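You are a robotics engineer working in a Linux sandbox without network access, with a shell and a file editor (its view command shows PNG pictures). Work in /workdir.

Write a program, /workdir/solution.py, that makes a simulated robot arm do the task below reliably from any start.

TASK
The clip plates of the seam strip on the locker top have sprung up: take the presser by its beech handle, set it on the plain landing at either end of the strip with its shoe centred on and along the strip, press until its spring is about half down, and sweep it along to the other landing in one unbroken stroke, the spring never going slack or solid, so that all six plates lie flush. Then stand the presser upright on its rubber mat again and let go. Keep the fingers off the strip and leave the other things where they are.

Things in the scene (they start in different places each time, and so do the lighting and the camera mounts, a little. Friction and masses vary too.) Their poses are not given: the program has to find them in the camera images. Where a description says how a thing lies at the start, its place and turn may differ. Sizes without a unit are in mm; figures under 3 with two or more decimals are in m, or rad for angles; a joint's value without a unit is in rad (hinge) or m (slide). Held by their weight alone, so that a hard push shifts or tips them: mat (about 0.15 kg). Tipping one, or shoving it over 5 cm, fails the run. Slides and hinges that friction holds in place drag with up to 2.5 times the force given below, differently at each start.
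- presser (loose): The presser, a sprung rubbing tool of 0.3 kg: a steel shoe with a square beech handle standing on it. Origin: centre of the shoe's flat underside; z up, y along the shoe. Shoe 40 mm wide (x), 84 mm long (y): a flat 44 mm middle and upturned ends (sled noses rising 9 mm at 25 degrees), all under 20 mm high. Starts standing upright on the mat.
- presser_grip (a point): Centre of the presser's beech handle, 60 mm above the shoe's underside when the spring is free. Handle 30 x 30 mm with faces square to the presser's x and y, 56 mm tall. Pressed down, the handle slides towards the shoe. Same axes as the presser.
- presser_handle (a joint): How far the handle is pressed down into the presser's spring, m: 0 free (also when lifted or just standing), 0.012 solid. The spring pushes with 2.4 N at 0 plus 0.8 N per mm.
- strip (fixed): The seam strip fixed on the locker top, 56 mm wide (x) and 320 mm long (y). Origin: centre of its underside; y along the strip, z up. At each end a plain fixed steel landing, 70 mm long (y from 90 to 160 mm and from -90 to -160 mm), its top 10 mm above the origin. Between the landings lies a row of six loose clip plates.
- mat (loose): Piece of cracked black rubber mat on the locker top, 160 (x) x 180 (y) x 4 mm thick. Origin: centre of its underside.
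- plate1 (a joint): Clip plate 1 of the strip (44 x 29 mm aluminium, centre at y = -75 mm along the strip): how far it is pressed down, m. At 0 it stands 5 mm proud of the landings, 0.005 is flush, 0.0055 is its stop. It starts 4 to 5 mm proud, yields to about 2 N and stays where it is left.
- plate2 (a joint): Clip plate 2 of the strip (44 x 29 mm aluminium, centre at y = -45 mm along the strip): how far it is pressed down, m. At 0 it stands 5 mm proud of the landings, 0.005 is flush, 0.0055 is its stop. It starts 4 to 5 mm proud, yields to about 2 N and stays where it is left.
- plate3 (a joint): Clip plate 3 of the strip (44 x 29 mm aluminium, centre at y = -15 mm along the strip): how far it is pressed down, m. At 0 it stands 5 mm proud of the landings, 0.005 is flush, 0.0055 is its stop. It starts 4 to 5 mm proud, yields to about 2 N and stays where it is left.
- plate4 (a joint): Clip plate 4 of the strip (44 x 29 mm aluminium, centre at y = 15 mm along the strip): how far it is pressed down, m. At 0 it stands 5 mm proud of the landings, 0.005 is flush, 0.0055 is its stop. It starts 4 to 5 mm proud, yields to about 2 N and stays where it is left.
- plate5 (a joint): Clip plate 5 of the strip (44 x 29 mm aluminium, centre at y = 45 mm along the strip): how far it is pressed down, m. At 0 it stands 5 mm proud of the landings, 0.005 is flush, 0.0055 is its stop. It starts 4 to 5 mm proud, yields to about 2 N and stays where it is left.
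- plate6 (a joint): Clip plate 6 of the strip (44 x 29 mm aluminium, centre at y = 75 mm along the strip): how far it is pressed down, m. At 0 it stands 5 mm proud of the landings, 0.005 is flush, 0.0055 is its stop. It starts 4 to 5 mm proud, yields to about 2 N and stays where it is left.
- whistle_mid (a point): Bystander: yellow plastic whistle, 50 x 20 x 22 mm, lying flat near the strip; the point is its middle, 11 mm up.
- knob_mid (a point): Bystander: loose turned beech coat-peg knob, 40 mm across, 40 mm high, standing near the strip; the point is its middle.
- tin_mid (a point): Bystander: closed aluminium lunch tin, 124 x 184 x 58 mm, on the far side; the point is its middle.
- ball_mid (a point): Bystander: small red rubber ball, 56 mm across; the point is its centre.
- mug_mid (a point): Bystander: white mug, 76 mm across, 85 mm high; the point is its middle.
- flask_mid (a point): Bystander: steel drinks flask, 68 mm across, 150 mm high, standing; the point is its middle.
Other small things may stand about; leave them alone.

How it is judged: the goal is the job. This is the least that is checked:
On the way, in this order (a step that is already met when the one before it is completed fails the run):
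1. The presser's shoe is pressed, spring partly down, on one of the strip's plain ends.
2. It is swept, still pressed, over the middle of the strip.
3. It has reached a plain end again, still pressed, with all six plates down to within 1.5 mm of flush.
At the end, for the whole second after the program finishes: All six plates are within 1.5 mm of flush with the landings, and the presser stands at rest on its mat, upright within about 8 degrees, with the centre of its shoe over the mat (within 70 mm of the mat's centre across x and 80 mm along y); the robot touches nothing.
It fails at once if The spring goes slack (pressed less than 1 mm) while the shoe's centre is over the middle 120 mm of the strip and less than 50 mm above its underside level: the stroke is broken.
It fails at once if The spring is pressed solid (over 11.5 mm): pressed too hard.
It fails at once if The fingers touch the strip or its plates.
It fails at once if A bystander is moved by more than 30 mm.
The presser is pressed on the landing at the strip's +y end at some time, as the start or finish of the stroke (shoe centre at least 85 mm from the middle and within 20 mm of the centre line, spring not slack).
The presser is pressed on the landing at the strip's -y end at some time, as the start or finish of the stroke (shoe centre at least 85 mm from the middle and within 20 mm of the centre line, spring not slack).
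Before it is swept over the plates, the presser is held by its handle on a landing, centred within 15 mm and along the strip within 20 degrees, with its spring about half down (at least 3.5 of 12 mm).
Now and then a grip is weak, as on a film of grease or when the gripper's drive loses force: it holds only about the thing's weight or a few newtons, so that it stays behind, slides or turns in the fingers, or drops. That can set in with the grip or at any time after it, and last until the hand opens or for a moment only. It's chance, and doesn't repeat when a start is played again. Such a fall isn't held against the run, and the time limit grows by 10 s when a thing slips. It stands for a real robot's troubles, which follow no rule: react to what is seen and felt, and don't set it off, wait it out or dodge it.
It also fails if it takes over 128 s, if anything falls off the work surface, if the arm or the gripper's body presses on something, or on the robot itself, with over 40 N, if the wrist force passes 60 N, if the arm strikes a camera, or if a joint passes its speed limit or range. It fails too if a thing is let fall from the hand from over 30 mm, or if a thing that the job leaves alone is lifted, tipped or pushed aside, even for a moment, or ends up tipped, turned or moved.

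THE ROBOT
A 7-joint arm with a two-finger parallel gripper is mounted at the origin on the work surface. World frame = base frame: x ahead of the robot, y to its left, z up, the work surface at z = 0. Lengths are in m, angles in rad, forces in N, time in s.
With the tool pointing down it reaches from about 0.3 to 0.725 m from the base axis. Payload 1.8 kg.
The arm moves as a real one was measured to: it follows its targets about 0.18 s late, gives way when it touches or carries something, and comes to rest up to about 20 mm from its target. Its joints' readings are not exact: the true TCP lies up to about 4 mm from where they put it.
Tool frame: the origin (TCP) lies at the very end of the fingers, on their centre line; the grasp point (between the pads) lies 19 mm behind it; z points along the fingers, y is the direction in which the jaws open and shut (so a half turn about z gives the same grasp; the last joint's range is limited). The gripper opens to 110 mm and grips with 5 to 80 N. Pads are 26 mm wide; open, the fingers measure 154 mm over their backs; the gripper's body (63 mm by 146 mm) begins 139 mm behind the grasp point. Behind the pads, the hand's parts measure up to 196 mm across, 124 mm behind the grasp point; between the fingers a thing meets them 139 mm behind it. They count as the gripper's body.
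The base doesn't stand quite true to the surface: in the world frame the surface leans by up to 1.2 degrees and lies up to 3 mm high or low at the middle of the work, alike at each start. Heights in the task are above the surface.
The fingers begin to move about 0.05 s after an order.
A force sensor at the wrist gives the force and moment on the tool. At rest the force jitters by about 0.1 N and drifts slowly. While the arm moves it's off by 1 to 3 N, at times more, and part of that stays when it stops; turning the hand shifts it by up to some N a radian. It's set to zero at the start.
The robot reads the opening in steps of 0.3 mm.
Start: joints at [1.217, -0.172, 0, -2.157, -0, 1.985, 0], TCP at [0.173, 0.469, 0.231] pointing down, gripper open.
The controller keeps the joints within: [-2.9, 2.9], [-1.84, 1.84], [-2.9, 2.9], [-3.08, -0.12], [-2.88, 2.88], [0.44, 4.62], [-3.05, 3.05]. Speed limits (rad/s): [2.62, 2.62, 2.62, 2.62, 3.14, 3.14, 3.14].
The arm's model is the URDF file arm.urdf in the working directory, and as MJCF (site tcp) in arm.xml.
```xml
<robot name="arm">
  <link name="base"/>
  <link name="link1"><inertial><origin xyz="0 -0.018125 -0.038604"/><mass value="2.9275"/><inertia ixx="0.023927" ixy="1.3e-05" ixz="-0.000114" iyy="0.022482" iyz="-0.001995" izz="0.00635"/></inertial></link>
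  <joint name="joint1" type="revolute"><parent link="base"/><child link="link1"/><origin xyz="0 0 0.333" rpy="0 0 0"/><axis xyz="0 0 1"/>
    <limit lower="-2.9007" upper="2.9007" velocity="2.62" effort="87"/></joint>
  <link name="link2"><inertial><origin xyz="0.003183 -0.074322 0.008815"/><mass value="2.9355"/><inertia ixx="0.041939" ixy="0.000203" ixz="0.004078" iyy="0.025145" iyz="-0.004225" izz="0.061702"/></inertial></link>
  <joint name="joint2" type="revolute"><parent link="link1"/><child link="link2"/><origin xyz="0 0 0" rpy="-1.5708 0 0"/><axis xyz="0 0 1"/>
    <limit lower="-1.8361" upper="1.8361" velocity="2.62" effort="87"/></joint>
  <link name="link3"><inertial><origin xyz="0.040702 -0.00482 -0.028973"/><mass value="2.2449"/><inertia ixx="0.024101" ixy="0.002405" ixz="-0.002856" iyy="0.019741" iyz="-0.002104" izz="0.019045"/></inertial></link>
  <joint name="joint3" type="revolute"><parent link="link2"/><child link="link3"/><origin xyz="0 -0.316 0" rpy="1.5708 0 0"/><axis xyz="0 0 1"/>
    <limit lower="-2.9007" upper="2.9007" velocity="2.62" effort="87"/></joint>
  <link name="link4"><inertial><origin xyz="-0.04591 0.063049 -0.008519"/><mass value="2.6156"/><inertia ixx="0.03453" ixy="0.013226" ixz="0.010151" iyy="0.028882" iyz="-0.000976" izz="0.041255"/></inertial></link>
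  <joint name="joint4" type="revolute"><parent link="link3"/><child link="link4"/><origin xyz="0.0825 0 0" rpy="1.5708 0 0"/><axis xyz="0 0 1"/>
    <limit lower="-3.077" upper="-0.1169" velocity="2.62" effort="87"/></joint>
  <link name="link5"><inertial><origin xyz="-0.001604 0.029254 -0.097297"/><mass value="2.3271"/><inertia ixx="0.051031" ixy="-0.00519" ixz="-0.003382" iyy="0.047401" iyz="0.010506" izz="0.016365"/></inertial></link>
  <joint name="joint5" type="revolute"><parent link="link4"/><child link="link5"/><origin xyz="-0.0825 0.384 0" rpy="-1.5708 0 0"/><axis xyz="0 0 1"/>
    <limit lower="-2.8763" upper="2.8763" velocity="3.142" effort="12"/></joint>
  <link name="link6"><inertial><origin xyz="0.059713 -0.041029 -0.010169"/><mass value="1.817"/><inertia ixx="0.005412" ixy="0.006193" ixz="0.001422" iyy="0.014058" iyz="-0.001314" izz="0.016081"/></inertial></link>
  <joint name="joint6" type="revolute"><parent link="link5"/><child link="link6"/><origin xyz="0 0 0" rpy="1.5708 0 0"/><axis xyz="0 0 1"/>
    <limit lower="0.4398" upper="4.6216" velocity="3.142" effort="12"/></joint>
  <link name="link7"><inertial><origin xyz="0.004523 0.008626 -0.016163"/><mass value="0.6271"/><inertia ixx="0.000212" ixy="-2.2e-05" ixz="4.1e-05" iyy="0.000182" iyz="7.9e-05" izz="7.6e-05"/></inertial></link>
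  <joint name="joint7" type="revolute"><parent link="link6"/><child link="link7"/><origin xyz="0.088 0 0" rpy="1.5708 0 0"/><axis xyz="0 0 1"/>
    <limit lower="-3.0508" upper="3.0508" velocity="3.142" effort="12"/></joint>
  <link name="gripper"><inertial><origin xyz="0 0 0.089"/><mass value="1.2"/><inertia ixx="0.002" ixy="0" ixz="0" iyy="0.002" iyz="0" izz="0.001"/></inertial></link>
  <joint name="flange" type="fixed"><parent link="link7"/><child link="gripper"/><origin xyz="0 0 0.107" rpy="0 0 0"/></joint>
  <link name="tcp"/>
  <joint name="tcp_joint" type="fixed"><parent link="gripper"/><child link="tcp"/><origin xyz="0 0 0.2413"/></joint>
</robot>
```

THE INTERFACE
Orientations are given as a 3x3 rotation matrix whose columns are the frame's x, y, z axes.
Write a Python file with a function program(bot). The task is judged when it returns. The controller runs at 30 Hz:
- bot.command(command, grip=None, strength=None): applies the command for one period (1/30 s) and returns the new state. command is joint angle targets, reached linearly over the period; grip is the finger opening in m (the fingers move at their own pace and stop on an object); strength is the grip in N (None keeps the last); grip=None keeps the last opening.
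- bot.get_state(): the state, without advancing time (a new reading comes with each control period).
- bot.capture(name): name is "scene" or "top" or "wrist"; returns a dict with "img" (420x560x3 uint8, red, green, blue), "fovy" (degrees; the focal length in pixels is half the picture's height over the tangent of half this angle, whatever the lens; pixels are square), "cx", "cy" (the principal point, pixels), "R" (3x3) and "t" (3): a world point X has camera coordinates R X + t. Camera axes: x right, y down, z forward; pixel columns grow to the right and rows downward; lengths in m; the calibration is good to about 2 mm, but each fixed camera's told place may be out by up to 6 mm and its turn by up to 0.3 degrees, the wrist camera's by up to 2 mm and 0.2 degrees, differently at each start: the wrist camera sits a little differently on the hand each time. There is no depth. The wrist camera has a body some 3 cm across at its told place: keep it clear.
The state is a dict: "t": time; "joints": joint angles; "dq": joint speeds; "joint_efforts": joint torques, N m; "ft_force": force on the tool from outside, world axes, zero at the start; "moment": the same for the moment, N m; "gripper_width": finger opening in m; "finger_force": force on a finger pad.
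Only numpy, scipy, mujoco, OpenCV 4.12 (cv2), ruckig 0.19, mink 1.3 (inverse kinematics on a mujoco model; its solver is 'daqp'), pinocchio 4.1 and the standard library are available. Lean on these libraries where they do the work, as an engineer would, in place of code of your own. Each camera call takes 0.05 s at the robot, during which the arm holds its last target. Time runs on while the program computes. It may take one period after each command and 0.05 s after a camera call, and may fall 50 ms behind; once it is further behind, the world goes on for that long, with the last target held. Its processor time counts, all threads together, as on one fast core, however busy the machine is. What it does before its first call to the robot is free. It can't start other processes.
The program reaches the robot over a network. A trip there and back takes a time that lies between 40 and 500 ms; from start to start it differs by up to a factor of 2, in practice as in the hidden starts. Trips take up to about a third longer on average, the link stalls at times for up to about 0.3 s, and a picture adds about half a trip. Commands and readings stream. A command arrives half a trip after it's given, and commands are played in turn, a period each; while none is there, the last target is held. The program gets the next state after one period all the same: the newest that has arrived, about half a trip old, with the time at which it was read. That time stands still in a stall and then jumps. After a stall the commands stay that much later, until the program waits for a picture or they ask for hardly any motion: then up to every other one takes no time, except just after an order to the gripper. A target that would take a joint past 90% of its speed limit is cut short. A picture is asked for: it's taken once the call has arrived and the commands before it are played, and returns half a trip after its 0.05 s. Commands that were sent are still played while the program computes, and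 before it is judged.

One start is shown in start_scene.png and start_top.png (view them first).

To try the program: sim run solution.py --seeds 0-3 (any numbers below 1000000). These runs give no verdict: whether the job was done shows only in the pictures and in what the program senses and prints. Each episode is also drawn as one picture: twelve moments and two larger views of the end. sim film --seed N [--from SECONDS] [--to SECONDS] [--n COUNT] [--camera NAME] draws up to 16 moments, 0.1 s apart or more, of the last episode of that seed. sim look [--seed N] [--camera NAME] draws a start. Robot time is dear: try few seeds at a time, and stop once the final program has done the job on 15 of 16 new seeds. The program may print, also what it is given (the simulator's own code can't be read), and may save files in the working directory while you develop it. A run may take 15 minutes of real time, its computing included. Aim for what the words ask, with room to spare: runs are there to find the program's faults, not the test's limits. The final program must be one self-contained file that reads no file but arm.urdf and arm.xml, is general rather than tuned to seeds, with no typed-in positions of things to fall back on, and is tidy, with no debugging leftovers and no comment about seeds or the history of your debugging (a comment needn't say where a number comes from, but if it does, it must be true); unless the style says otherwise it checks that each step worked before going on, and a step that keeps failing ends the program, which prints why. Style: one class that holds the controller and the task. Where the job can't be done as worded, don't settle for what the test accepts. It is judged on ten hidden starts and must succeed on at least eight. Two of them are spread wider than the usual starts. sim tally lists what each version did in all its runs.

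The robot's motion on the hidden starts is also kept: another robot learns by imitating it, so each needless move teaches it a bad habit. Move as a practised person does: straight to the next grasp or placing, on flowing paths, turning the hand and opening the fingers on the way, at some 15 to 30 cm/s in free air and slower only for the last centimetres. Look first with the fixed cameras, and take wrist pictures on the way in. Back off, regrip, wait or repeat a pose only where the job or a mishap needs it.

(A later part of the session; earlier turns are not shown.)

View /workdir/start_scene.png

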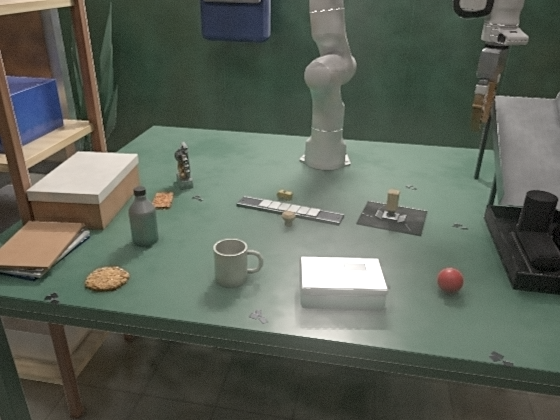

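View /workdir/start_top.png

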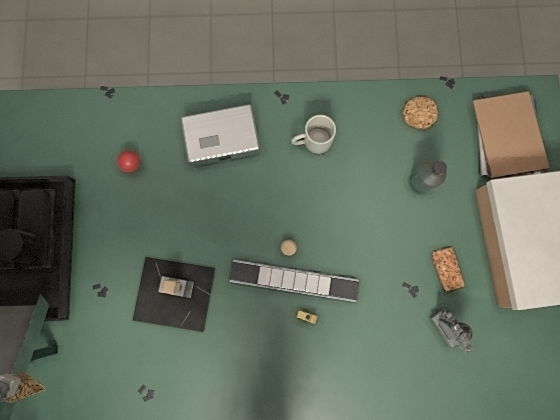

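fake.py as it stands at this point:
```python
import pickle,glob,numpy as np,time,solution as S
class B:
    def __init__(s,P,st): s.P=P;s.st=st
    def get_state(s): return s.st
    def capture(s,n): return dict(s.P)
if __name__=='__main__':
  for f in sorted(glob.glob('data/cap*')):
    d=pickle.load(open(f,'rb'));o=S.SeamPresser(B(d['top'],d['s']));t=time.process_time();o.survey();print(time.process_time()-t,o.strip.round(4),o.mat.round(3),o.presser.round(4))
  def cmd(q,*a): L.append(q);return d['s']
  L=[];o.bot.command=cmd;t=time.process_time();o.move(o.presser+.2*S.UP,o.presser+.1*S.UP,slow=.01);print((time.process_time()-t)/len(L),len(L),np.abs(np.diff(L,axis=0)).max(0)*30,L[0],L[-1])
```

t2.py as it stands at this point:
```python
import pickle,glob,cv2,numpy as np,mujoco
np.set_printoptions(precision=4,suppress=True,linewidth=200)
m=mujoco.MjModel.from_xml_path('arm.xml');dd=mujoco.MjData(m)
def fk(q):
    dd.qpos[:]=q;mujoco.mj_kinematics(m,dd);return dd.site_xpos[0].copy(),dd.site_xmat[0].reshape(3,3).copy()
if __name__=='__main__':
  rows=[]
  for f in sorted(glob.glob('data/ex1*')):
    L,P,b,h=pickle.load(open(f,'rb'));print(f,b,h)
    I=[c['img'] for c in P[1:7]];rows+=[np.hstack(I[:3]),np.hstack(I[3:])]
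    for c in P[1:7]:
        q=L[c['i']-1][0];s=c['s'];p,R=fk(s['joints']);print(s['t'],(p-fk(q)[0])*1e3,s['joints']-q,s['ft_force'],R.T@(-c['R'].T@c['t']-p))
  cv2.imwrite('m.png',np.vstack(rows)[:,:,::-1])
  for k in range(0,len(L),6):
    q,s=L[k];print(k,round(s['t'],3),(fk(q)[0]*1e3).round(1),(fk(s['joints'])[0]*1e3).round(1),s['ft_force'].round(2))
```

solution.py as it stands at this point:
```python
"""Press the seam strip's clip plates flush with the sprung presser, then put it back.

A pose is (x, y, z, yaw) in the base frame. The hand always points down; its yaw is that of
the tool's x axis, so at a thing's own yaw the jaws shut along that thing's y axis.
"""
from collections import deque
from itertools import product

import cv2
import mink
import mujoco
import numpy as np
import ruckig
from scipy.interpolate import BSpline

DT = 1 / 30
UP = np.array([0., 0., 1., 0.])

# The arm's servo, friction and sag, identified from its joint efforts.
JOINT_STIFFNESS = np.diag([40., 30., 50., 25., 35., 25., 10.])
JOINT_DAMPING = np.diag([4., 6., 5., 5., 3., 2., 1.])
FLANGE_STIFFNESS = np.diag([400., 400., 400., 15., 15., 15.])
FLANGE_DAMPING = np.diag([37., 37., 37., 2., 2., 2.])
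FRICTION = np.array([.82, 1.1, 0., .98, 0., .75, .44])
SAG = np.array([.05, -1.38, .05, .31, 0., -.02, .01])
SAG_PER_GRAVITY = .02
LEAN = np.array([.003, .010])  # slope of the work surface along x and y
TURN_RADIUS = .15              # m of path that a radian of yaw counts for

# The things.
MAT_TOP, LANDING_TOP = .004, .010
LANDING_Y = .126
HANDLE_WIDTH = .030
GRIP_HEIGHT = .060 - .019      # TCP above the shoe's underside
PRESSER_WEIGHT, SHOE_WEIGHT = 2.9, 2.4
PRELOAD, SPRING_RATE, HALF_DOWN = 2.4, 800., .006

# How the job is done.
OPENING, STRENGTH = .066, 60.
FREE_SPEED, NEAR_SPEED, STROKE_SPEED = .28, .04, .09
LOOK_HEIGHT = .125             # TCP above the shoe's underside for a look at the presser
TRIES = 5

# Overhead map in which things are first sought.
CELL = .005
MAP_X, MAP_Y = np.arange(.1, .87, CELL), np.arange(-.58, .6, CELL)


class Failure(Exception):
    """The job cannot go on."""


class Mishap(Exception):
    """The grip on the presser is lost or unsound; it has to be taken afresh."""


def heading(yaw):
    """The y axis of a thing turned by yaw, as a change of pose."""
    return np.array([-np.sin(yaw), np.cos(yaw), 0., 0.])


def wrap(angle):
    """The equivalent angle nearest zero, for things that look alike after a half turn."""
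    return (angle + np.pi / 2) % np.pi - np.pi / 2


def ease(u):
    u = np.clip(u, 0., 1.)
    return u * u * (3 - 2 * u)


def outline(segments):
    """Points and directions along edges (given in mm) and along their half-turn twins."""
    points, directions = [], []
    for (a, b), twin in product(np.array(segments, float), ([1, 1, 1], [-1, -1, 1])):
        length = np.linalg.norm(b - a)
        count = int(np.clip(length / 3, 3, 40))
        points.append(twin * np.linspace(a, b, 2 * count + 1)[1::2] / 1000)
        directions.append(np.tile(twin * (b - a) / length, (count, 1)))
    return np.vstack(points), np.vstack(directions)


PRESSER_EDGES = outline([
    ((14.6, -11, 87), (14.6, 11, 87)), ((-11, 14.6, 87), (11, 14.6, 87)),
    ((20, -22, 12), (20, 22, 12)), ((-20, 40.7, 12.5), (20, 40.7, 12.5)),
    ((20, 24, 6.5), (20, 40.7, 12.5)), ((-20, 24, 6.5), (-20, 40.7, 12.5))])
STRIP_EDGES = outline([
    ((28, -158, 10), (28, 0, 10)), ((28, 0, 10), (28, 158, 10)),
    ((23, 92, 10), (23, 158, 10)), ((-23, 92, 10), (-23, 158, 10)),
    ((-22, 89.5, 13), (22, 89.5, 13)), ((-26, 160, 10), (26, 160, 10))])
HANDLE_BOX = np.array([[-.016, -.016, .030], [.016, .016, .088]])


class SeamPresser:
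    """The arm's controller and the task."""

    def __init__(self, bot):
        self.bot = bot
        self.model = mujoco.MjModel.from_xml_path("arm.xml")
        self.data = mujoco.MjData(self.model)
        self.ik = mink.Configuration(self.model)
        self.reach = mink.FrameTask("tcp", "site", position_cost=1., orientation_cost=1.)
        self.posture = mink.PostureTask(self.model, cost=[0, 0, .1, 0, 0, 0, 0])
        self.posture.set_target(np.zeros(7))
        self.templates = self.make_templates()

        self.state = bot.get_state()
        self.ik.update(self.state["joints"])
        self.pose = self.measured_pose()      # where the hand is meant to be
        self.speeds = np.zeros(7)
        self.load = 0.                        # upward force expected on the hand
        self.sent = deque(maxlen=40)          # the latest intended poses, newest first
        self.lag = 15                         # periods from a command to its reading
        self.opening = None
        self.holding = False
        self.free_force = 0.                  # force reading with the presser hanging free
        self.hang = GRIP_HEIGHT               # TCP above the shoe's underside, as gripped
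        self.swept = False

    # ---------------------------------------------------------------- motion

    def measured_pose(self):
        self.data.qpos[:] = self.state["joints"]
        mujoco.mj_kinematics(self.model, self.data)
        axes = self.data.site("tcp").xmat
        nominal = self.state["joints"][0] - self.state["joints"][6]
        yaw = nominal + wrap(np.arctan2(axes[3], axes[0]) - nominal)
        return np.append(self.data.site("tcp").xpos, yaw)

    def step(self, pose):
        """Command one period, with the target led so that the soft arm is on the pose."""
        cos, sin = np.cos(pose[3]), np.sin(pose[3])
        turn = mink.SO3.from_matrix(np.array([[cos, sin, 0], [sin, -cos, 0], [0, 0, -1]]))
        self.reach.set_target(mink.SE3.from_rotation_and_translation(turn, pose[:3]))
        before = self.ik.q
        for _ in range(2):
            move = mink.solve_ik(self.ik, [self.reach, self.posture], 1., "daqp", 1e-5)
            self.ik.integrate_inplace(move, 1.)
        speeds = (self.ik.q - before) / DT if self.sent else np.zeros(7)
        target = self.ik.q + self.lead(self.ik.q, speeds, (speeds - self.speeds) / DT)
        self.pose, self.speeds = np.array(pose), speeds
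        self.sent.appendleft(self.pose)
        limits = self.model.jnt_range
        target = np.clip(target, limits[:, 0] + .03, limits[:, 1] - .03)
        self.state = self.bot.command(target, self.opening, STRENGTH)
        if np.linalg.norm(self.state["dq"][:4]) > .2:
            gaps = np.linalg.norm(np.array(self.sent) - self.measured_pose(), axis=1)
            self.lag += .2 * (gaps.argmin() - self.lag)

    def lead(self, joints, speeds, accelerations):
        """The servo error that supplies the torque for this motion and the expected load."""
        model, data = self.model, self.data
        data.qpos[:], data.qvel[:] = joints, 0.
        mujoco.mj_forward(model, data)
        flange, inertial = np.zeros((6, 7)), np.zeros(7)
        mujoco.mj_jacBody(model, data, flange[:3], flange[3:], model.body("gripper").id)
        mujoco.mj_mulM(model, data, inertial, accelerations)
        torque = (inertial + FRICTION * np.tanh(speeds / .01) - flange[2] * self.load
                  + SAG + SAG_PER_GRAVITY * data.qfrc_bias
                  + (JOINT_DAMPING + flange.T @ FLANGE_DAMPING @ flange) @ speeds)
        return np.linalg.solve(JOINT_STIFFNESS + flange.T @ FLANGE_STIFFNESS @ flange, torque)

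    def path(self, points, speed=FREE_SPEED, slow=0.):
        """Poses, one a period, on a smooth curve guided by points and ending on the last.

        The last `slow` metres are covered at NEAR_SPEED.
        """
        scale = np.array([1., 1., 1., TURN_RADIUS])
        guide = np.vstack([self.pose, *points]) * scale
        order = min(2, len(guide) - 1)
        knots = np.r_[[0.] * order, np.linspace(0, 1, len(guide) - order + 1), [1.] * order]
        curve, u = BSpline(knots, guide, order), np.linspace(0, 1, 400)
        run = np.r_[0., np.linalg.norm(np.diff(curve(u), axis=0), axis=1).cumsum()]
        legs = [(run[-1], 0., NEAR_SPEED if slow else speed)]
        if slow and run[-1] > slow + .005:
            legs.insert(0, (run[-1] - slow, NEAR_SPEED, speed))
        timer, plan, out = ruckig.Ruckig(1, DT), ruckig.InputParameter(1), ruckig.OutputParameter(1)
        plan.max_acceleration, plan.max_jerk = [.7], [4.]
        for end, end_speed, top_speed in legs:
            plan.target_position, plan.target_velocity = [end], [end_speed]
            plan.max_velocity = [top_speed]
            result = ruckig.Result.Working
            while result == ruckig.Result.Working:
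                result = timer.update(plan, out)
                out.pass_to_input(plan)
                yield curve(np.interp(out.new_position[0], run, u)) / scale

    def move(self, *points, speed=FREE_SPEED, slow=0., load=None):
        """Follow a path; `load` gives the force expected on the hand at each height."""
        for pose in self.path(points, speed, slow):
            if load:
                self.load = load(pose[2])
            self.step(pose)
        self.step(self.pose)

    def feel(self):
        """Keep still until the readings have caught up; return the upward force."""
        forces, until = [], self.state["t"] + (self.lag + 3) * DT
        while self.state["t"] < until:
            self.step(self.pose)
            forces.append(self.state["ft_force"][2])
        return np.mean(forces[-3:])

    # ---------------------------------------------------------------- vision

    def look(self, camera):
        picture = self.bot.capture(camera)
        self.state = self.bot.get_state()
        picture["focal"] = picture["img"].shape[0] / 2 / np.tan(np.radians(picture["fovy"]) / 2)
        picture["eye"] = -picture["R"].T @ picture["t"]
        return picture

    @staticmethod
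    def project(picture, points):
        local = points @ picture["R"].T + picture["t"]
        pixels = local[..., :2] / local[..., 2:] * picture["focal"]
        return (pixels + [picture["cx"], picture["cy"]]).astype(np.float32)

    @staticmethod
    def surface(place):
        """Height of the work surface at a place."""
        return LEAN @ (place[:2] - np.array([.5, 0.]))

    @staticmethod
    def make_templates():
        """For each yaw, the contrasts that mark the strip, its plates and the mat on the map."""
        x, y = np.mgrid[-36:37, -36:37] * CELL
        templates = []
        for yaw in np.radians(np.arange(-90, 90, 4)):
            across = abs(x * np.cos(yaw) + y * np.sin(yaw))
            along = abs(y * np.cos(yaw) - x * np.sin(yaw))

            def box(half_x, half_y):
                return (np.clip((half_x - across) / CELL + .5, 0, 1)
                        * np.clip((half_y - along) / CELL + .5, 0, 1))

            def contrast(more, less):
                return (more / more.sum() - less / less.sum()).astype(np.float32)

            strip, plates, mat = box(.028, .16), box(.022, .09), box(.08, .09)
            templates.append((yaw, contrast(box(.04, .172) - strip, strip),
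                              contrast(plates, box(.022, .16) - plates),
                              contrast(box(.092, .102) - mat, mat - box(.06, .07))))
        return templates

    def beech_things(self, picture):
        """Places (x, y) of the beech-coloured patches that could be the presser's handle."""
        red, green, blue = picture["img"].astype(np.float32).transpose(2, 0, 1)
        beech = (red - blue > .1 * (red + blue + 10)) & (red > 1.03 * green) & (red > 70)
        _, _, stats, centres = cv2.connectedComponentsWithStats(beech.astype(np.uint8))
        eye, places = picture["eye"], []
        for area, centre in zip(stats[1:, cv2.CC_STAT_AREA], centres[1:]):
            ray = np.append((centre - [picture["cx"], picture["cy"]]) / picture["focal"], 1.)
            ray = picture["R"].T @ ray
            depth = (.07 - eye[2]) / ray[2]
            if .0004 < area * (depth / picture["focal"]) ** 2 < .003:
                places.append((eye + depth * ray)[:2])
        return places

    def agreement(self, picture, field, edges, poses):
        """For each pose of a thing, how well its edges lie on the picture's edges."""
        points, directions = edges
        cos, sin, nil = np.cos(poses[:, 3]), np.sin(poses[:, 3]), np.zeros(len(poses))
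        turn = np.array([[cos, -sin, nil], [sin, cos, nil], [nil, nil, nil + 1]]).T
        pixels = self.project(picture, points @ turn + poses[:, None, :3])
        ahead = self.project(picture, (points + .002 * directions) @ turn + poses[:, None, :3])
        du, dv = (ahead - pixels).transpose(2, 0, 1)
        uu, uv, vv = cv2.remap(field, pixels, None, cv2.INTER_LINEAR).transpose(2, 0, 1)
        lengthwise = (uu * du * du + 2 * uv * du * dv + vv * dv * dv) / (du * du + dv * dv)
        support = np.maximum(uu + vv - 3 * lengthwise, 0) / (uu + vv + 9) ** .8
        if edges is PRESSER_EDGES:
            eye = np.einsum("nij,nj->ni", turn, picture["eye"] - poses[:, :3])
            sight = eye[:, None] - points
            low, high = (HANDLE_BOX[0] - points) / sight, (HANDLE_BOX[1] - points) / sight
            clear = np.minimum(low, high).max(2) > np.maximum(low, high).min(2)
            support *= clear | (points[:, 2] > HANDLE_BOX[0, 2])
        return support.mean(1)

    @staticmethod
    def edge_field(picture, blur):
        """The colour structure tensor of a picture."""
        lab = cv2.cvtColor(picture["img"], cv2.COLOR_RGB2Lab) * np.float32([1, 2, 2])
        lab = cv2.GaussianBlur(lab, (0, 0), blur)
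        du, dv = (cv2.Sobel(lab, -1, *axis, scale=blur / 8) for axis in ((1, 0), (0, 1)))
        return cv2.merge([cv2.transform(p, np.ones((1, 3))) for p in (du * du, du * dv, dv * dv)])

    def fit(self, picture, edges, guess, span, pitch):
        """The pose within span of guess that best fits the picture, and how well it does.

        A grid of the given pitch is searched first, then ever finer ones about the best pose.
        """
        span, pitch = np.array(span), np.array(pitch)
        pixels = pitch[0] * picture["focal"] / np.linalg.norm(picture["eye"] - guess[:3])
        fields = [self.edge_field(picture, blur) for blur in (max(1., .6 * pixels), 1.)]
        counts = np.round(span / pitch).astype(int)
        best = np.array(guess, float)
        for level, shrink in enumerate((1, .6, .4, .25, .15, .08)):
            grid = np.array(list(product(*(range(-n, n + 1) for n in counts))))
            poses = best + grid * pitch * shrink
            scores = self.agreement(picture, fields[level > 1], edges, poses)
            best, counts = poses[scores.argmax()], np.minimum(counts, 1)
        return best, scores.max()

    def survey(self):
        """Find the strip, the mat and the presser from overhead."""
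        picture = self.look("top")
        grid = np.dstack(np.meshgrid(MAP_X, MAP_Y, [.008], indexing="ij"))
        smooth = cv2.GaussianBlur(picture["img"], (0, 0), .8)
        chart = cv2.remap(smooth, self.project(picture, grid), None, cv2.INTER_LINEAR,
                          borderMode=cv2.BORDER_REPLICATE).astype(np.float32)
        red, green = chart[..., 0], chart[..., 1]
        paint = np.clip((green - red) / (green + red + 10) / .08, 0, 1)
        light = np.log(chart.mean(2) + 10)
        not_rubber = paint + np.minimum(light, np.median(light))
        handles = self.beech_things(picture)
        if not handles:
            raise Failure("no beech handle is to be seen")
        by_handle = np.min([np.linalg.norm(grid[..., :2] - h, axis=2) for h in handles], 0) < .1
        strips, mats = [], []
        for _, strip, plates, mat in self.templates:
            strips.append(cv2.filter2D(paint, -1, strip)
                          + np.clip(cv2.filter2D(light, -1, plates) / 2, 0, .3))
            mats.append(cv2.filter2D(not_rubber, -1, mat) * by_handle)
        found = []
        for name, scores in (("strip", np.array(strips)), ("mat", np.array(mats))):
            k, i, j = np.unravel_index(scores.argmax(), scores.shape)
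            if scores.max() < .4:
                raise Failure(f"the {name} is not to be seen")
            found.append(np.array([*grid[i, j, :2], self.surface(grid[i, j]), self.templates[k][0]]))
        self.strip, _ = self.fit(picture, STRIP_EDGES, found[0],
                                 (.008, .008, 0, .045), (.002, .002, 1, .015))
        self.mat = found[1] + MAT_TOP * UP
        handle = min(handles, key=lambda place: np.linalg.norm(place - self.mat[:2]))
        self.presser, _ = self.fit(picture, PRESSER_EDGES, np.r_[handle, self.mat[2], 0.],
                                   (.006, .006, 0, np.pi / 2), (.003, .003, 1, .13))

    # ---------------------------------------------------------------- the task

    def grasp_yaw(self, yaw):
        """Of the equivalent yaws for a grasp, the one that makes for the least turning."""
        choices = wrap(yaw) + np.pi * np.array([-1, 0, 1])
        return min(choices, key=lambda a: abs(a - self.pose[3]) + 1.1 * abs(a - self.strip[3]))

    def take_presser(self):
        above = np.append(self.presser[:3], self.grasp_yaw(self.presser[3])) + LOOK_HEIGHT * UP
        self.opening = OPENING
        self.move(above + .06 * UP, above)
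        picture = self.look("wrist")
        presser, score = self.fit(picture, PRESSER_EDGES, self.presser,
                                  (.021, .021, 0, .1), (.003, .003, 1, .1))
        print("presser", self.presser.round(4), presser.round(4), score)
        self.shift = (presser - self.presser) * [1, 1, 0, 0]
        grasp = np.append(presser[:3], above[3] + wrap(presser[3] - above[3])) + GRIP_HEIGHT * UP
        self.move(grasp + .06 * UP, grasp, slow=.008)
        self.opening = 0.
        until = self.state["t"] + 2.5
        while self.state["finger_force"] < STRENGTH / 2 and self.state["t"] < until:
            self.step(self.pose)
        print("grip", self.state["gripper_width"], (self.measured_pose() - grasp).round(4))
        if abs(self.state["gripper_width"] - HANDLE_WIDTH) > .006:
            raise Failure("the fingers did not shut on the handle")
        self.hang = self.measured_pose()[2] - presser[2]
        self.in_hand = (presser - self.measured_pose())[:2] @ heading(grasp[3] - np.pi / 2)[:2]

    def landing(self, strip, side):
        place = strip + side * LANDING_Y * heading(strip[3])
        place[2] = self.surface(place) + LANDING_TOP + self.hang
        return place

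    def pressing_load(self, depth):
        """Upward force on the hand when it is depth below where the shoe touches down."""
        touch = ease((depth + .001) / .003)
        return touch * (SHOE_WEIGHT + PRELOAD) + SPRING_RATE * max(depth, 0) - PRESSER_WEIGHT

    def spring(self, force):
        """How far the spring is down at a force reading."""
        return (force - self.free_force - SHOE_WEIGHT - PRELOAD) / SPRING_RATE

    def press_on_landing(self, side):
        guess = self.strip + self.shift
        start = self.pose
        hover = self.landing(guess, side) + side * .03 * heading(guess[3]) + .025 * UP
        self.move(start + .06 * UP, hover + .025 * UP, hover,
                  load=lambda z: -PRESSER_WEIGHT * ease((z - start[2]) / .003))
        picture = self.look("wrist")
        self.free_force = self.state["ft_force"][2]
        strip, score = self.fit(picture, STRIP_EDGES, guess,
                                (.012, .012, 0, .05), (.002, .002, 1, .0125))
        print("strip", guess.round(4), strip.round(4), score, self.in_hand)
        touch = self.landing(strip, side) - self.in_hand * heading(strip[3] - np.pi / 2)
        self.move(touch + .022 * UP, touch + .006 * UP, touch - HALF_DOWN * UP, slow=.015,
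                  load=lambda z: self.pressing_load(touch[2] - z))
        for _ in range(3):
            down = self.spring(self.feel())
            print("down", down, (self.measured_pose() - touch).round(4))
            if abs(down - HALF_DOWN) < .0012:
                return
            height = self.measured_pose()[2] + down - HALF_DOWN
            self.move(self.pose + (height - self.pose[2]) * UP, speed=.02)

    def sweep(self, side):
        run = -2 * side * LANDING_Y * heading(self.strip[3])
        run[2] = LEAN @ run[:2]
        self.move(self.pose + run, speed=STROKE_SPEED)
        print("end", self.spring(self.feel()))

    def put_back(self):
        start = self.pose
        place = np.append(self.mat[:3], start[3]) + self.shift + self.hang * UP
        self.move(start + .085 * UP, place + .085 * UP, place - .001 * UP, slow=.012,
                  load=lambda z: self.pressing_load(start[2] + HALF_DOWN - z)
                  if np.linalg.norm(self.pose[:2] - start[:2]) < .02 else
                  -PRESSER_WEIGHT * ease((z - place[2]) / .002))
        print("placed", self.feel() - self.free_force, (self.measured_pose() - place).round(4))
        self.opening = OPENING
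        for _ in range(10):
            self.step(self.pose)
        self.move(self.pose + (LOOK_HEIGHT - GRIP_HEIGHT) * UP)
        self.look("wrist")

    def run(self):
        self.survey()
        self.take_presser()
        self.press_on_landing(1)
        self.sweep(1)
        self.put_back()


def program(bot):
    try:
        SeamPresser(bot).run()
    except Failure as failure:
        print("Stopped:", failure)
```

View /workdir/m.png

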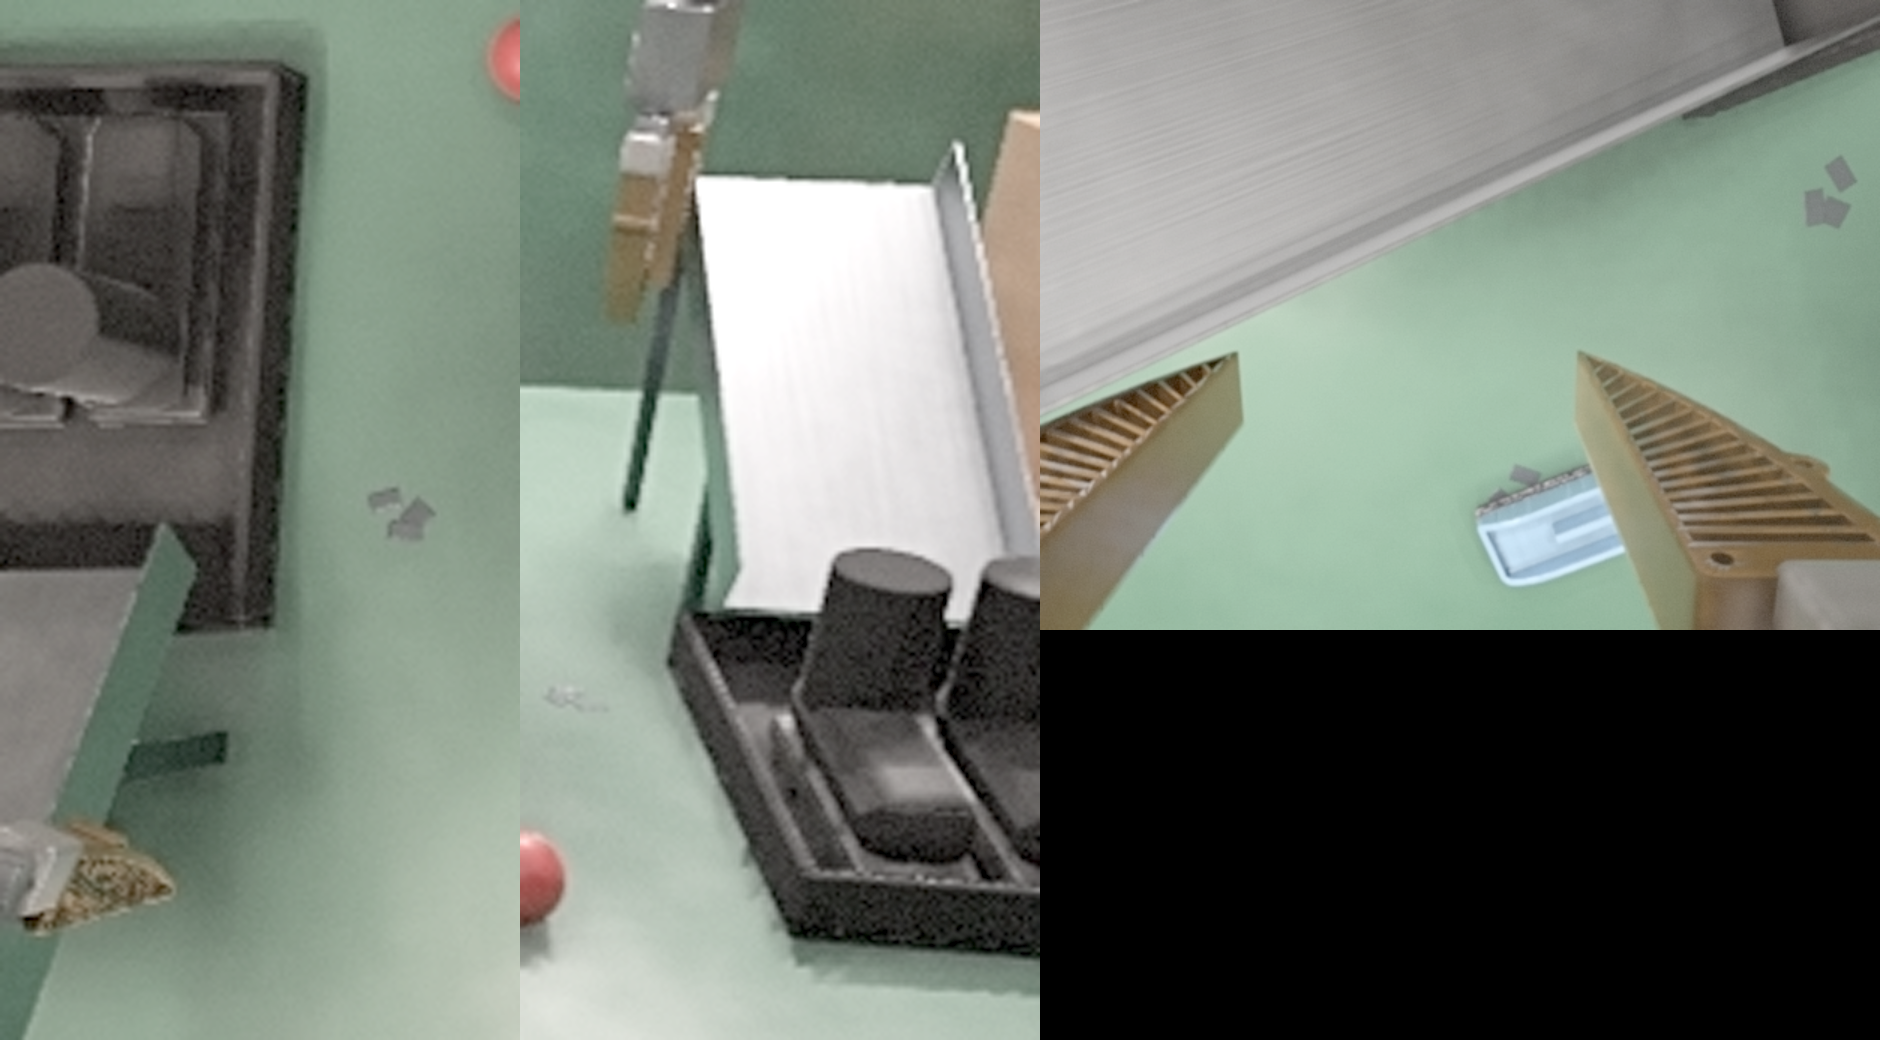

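```bash
cd /workdir; cat > t9.py <<'E'
from fake import *
from t2 import fk
L,P=pickle.load(open(sorted(glob.glob('data/run*'))[0],'rb'))
c=P[2];o=S.SeamPresser(B(c,c['s']));p=o.look('wrist');h=o.measured_pose();g=h-.0415*S.UP
t=time.process_time();x,s=o.fit(p,S.PRESSER_EDGES,g,(.006,.006,.012,0),(.002,.002,.004,1));print(x-g,s,time.process_time()-t)
f=o.edge_field(p,1.)
for dz in np.arange(-.016,.017,.004):
    x,s=o.fit(p,S.PRESSER_EDGES,g+dz*S.UP,(.008,.008,0,0),(.002,.002,.004,1));print(round(dz,3),(x-g).round(4),s)
c=P[3];o=S.SeamPresser(B(c,c['s']));p=o.look('wrist');h=o.measured_pose();g=h-.125*S.UP
for d in([0,0,0,0],[0,-.15,0,0],[.08,0,0,0],[.03,.03,0,0],[0,.1,0,0]):
    t=time.process_time();x,s=o.fit(p,S.PRESSER_EDGES,g+d,(.012,.012,0,np.pi/2),(.003,.003,1,.13));print((x-g).round(4),s,time.process_time()-t)
print(o.beech_things(p),g)
E
python t9.py
python - <<'E'
s=open('/workdir/solution.py').read()
head=s[:s.index("    # ---------------------------------------------------------------- the task")]
head=head.replace('''        self.holding = False
        self.free_force = 0.                  # force reading with the presser hanging free
        self.hang = GRIP_HEIGHT               # TCP above the shoe's underside, as gripped
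        self.swept = False
''','''
        self.strip = self.mat = self.presser = None   # poses; z is where a shoe or strip rests
        self.registered = False               # whether they are in the wrist camera's terms
        self.holding = False
        self.hang = GRIP_HEIGHT               # TCP above the shoe's underside, as gripped
        self.off_centre = 0.                  # the handle's place in the pads, along tool x
        self.free_force = 0.                  # force reading with the presser hanging free
        self.swept = False
''')
head=head.replace('''            self.lag += .2 * (gaps.argmin() - self.lag)
''','''            self.lag += .2 * (gaps.argmin() - self.lag)
        if self.holding and self.state["gripper_width"] < HANDLE_WIDTH / 2:
            self.holding = False
            self.presser = self.measured_pose()
            raise Mishap("the presser slipped out of the fingers")
''')
head=head.replace('''    def feel(self):''','''    def brake(self):
        stride = self.sent[0] - self.sent[1]
        stride[2] = max(stride[2], 0.)
        for share in np.linspace(.85, 0., 7):
            self.step(self.pose + share * stride)

    def feel(self):''')
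head=head.replace('''    def survey(self):''','''    def fit_presser(self, picture, guess, span, turn):
        """The standing presser's pose near guess, or None if it is not to be seen there."""
        pose, score = self.fit(picture, PRESSER_EDGES, guess,
                               (span, span, 0, turn), (.003, .003, 1, .12))
        print("  fit_presser", guess.round(4), pose.round(4), score)
        return pose if score > PRESSER_SEEN else None

    def survey(self):''')
head=head.replace('''        self.presser, _ = self.fit(picture, PRESSER_EDGES, np.r_[handle, self.mat[2], 0.],
                                   (.006, .006, 0, np.pi / 2), (.003, .003, 1, .13))
''','''        self.presser = self.fit_presser(picture, np.r_[handle, self.mat[2], 0.], .006, np.pi / 2)
        if self.presser is None:
            raise Failure("the presser is not to be seen on its mat")
''')
head=head.replace('''TRIES = 5
''','''TRIES = 5
PRESSER_SEEN, STRIP_SEEN = 1.4, .6   # least edge agreement for a thing to count as seen
''')
head=head.replace('''def ease(u):''','''def local(frame, place):
    """A place's (x, y) in the frame of a thing."""
    return np.array([heading(frame[3] - np.pi / 2), heading(frame[3])])[:, :2] @ (place - frame)[:2]


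def ease(u):''')
task='''    def standing_height(self, place):
        """Height of whatever a presser at this place stands on."""
        on_strip = np.all(abs(local(self.strip, place)) < [.035, .17])
        on_mat = np.all(abs(local(self.mat, place)) < [.085, .095])
        return self.surface(place) + (LANDING_TOP if on_strip else MAT_TOP if on_mat else 0.)

    def search(self):
        """Look from above for a presser that is not where it was expected."""
        view = np.r_[self.presser[:2], .2, self.pose[3]] - .05 * heading(self.pose[3] - np.pi / 2)
        self.move(np.r_[self.pose[:2], .2, self.pose[3]], view)
        picture = self.look("wrist")
        fingertips = self.project(picture, self.measured_pose()[:3])[1]
        places = self.beech_things(dict(picture, img=picture["img"][:int(fingertips)]))
        for place in sorted(places, key=lambda p: np.linalg.norm(p - self.presser[:2])):
            guess = np.r_[place, 0., 0.]
            guess[2] = self.standing_height(guess)
            pose = self.fit_presser(picture, guess, .015, np.pi / 2)
            if pose is not None:
                self.presser = pose
                return
        raise Failure("the presser is not standing anywhere near where it was lost")

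    # ---------------------------------------------------------------- the task

    def grasp_yaw(self, yaw):
        """Of the equivalent yaws for a grasp, the one that makes for the least turning."""
        choices = [a for a in wrap(yaw) + np.pi * np.array([-1, 0, 1]) if abs(a) < 2.1]
        return min(choices, key=lambda a: abs(a - self.pose[3]) + 1.1 * abs(a - self.strip[3]))

    def take_presser(self):
        above = np.append(self.presser[:3], self.grasp_yaw(self.presser[3])) + LOOK_HEIGHT * UP
        self.opening = OPENING
        distance = np.linalg.norm((above - self.pose)[:3])
        if distance > .02:
            self.move(above + min(.06, distance / 4) * UP, above)
        presser = self.fit_presser(self.look("wrist"), self.presser, .024, .12)
        if presser is None:
            raise Mishap("the presser is not where it was seen")
        if not self.registered:
            shift = (presser - self.presser) * [1, 1, 0, 0]
            self.strip, self.mat, self.registered = self.strip + shift, self.mat + shift, True
        self.presser = presser
        grasp = np.append(presser[:3], above[3] + wrap(presser[3] - above[3])) + GRIP_HEIGHT * UP
        self.move(grasp + .06 * UP, grasp, slow=.008)
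        self.opening = 0.
        until = self.state["t"] + (self.lag + 20) * DT
        while self.state["finger_force"] < .8 * STRENGTH and self.state["t"] < until:
            self.step(self.pose)
        print("  grip", self.state["gripper_width"], self.state["finger_force"], (self.measured_pose() - grasp).round(4))
        if not self.grip_is_sound():
            raise Mishap("the fingers did not shut firmly on the handle")
        self.holding = True
        hand = self.measured_pose()
        self.hang, self.off_centre = hand[2] - presser[2], local(hand, presser)[0]

    def grip_is_sound(self):
        return (abs(self.state["gripper_width"] - HANDLE_WIDTH) < .006
                and self.state["finger_force"] > STRENGTH / 2)

    def hangs_true(self, picture):
        """Whether the presser is still where it was gripped, neither slid nor turned."""
        hand = self.measured_pose()
        expected = hand - self.hang * UP + self.off_centre * heading(hand[3] - np.pi / 2)
        seen, score = self.fit(picture, PRESSER_EDGES, expected,
                               (.006, .006, .012, 0), (.002, .002, .004, 1))
        print("  in hand", (seen - expected).round(4), score)
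        return score > HELD_SEEN and np.all(abs(seen - expected) < .007)

    def landing(self, strip, side):
        """The hand's pose with the shoe just touching the middle of a landing."""
        place = (strip + side * LANDING_Y * heading(strip[3])
                 - self.off_centre * heading(strip[3] - np.pi / 2))
        place[2] = self.surface(place) + LANDING_TOP + self.hang
        return place

    def carrying_height(self, goal):
        """High over the plates and the small things beside them, lower elsewhere."""
        way = np.linspace(self.pose, goal, 20)[:, :2]
        return .085 if np.linalg.norm(way - self.strip[:2], axis=1).min() < .11 else .06

    @staticmethod
    def pressing_load(depth):
        """Upward force on the hand when it is depth below where the shoe touches down."""
        touch = ease((depth + .001) / .003)
        return touch * (SHOE_WEIGHT + PRELOAD) + SPRING_RATE * max(depth, 0) - PRESSER_WEIGHT

    def spring(self, force):
        """How far the spring is down at a force reading."""
        return (force - self.free_force - SHOE_WEIGHT - PRELOAD) / SPRING_RATE

    def bring_to_landing(self, side):
        """Carry the presser to just short of a landing; return where it will touch down."""
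        start = self.pose
        hover = self.landing(self.strip, side) + side * .03 * heading(self.strip[3]) + .025 * UP
        height = self.carrying_height(hover)
        self.move(start + height * UP, hover + (height - .035) * UP, hover,
                  load=lambda pose: -PRESSER_WEIGHT * ease((pose[2] - start[2]) / .003))
        picture = self.look("wrist")
        self.free_force = self.state["ft_force"][2]
        self.step(self.pose)
        strip, score = self.fit(picture, STRIP_EDGES, self.strip,
                                (.012, .012, 0, .075), (.002, .002, 1, .015))
        print("  strip", self.strip.round(4), (strip - self.strip).round(4), score, self.free_force)
        if not (self.grip_is_sound() and self.hangs_true(picture)):
            self.move(self.landing(self.strip, side) + .025 * UP)
            raise Mishap("the presser has shifted in the fingers")
        if score < STRIP_SEEN:
            raise Failure("the wrist camera does not find the strip")
        return self.landing(strip, side)

    def press(self, touch):
        self.move(touch + .022 * UP, touch + .006 * UP, touch - HALF_DOWN * UP, slow=.015,
                  load=lambda pose: self.pressing_load(touch[2] - pose[2]))
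        for _ in range(4):
            down = self.spring(self.feel())
            touch_height = self.measured_pose()[2] + down
            print("  down", down, (self.measured_pose() - touch).round(4))
            if touch_height < touch[2] - .008 or not self.grip_is_sound():
                break
            if abs(down - HALF_DOWN) < .0013:
                self.hang += touch_height - touch[2]
                return
            self.move(self.pose + (touch_height - HALF_DOWN - self.pose[2]) * UP, speed=.02)
        raise Mishap("the handle slides in the fingers when pressed")

    def sweep(self, side):
        """One stroke to the other landing, the height following the force on the spring."""
        stroke = -2 * side * LANDING_Y * heading(self.strip[3])
        stroke[2] = LEAN @ stroke[:2]
        start, rise = self.measured_pose(), 0.
        recent, felt = deque([HALF_DOWN] * 6, maxlen=6), []
        for pose in self.path([self.pose + stroke], STROKE_SPEED):
            self.step(pose + rise * UP)
            recent.append(self.spring(self.state["ft_force"][2]))
            down, hand = np.mean(recent), self.measured_pose()
            excess = down - np.clip(down, HALF_DOWN - .001, HALF_DOWN + .001)
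            rise = np.clip(rise + 2. * excess * DT, -.008, .008)
            if abs(local(self.strip, hand)[1]) < .1:
                shoe = hand[2] - self.surface(hand) + down - self.hang - LANDING_TOP
                felt.append((down, shoe))
        down = self.spring(self.feel())
        hand = self.measured_pose()
        least, highest = np.min(felt, 0)[0], np.max(felt, 0)[1]
        stray = abs(local(np.append(start[:3] + stroke[:3], self.strip[3]), hand))
        sunk = self.hang - (hand[2] + down - self.surface(hand) - LANDING_TOP)
        print("  sweep", np.min(felt, 0).round(4), np.max(felt, 0).round(4), down, rise, stray, sunk)
        # The shoe bore on every plate harder than a plate resists, and no plate held it up.
        self.swept = least > .002 and highest < .004 and np.all(stray < [.008, .015])
        if not self.swept:
            raise Mishap("the stroke may have left plates standing")
        if sunk > .008 or not self.grip_is_sound():
            raise Mishap("the grip gave way during the stroke")

    def put_back(self):
        start, pressed = self.pose, self.load > 0
        place = np.append(self.mat[:3], start[3]) + self.hang * UP
        height = self.carrying_height(place)

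        def load(pose):
            if np.linalg.norm((pose - place)[:2]) < .01:
                return -PRESSER_WEIGHT * ease((pose[2] - place[2]) / .002)
            if pressed and np.linalg.norm((pose - start)[:2]) < .01:
                return self.pressing_load(start[2] + HALF_DOWN - pose[2])
            return -PRESSER_WEIGHT

        self.move(start + height * UP, place + height * UP, place, slow=.012, load=load)
        self.let_go()
        self.find_presser()
        if not self.on_mat():
            raise Mishap("the presser did not come to stand on its mat")

    def let_go(self):
        """Open the hand, once the presser's weight is off it, and rise clear."""
        if self.holding:
            if self.load > 0:
                self.load = 0.
                self.move(self.pose + HALF_DOWN * UP, speed=NEAR_SPEED)
            if self.feel() < self.free_force + .6 * PRESSER_WEIGHT:
                self.lower_until_standing()
            print("  let go", self.state["ft_force"][2] - self.free_force)
            self.presser = self.measured_pose()
        self.holding, self.load, self.opening = False, 0., OPENING
        for _ in range(8):
            self.step(self.pose)
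        clear = self.standing_height(self.pose) + LOOK_HEIGHT
        if self.pose[2] < clear:
            self.move(self.pose + (clear - self.pose[2]) * UP)

    def lower_until_standing(self):
        lowest = self.standing_height(self.pose) + .02
        for pose in self.path([self.pose + (lowest - self.pose[2]) * UP], .015):
            self.step(pose)
            if self.state["ft_force"][2] > self.free_force + .6 * PRESSER_WEIGHT:
                return

    def find_presser(self):
        """See where the presser stands after it has left the hand."""
        self.presser[2] = self.standing_height(self.presser)
        pose = None
        if np.linalg.norm((self.presser - self.pose)[:2]) < .03:
            pose = self.fit_presser(self.look("wrist"), self.presser, .015, .24)
        if pose is None:
            self.search()
        else:
            self.presser = pose

    def on_mat(self):
        return np.all(abs(local(self.mat, self.presser)) < [.045, .055])

    def run(self):
        self.survey()
        for _ in range(TRIES):
            try:
                self.take_presser()
                if not self.swept:
                    side = np.copysign(1., local(self.strip, self.pose)[1])
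                    self.press(self.bring_to_landing(side))
                    self.sweep(side)
                self.put_back()
            except Mishap as mishap:
                print("Mishap:", mishap)
                self.recover()
            if self.swept and self.on_mat():
                print("Done: the plates are swept and the presser stands on its mat.")
                return
        raise Failure(f"the job was not done in {TRIES} tries")

    def recover(self):
        if self.speeds.any():
            self.brake()
        try:
            self.let_go()
        except Mishap:
            self.let_go()
        self.find_presser()


def program(bot):
    try:
        SeamPresser(bot).run()
    except Failure as failure:
        print("Stopped:", failure)
'''
head=head.replace("self.load = load(pose[2])","self.load = load(pose)").replace("on the hand at each height","on the hand at each pose")
head=head.replace("PRESSER_SEEN, STRIP_SEEN = 1.4, .6 ","PRESSER_SEEN, HELD_SEEN, STRIP_SEEN = 1.4, .9, .6 ").replace("PRESSER_WEIGHT, SHOE_WEIGHT = 2.9, 2.4","PRESSER_WEIGHT, SHOE_WEIGHT = 2.9, 2.3")
open('/workdir/solution.py','w').write(head+task)
E
python fake.py
```

```text
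[-0.0005  0.0028 -0.003   0.    ] 1.5606837 0.15905511900000002
-0.016 [-0.0039  0.0026 -0.016   0.    ] 1.1046646
-0.012 [-0.003   0.0037 -0.012   0.    ] 1.1785123
-0.008 [-0.0013  0.0016 -0.008   0.    ] 1.4011737
-0.004 [-0.0007  0.0028 -0.004   0.    ] 1.5461005
0.0 [0.0009 0.0023 0.     0.    ] 1.5168352
0.004 [0.0023 0.0024 0.004  0.    ] 1.3521148
0.008 [0.0045 0.0026 0.008  0.    ] 1.0829757
0.012 [0.0027 0.0041 0.012  0.    ] 1.1177143
0.016 [0.0034 0.0044 0.016  0.    ] 1.1292715
[0.0004 0.     0.     0.    ] 3.261894 0.08300085099999999
[ 0.0164 -0.1544  0.      1.5119] 0.956435 0.06217290700000011
[ 0.0657  0.0095  0.     -0.2379] 0.44621965 0.06318427500000001
[0.0415 0.0249 0.     1.4599] 0.57797307 0.06544228299999988
[-0.0143  0.1063  0.      1.1609] 0.75863785 0.05540189700000031
[array([0.536 , 0.1466])] [0.5384 0.1472 0.0068 0.3909]
  fit_presser [0.5571 0.1452 0.0057 0.    ] [0.5563 0.1452 0.0057 0.7944] 2.9932055
0.483856112 [ 0.6095 -0.1297 -0.001   0.3567] [ 0.535  0.16   0.006 -0.035] [0.5563 0.1452 0.0057 0.7944]
  fit_presser [0.3714 0.3036 0.0067 0.    ] [0.3724 0.3031 0.0067 1.08  ] 2.6913345
0.41916913899999986 [ 0.4952 -0.2141 -0.0022  0.0639] [ 0.355  0.315  0.007 -0.175] [0.3724 0.3031 0.0067 1.08  ]
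  fit_presser [0.4579 0.1753 0.0053 0.    ] [ 0.4579  0.1763  0.0053 -0.276 ] 3.6343207
0.4021576349999998 [ 0.5876 -0.1405 -0.0011 -0.3281] [ 0.425  0.15   0.005 -0.244] [ 0.4579  0.1763  0.0053 -0.276 ]
  fit_presser [0.4439 0.392  0.0074 0.    ] [0.4414 0.3887 0.0074 1.548 ] 3.1523464
0.37850443600000006 [ 4.959e-01 -2.970e-02 -3.000e-04 -3.895e-01] [0.445 0.355 0.007 0.105] [0.4414 0.3887 0.0074 1.548 ]
0.0005002120645161289 62 [0.54903032 0.48611097 0.12192114 0.90636804 0.10128862 0.61204952
 0.90795202] [ 1.21701766e+00 -1.86721126e-01  1.34317451e-04 -2.16858781e+00
  1.58419617e-04  1.98896455e+00  5.94767126e-04] [ 7.22163134e-01  1.90649531e-01  2.06301106e-04 -2.02743621e+00
  1.56744892e-04  2.22260163e+00 -8.25429790e-01]
```

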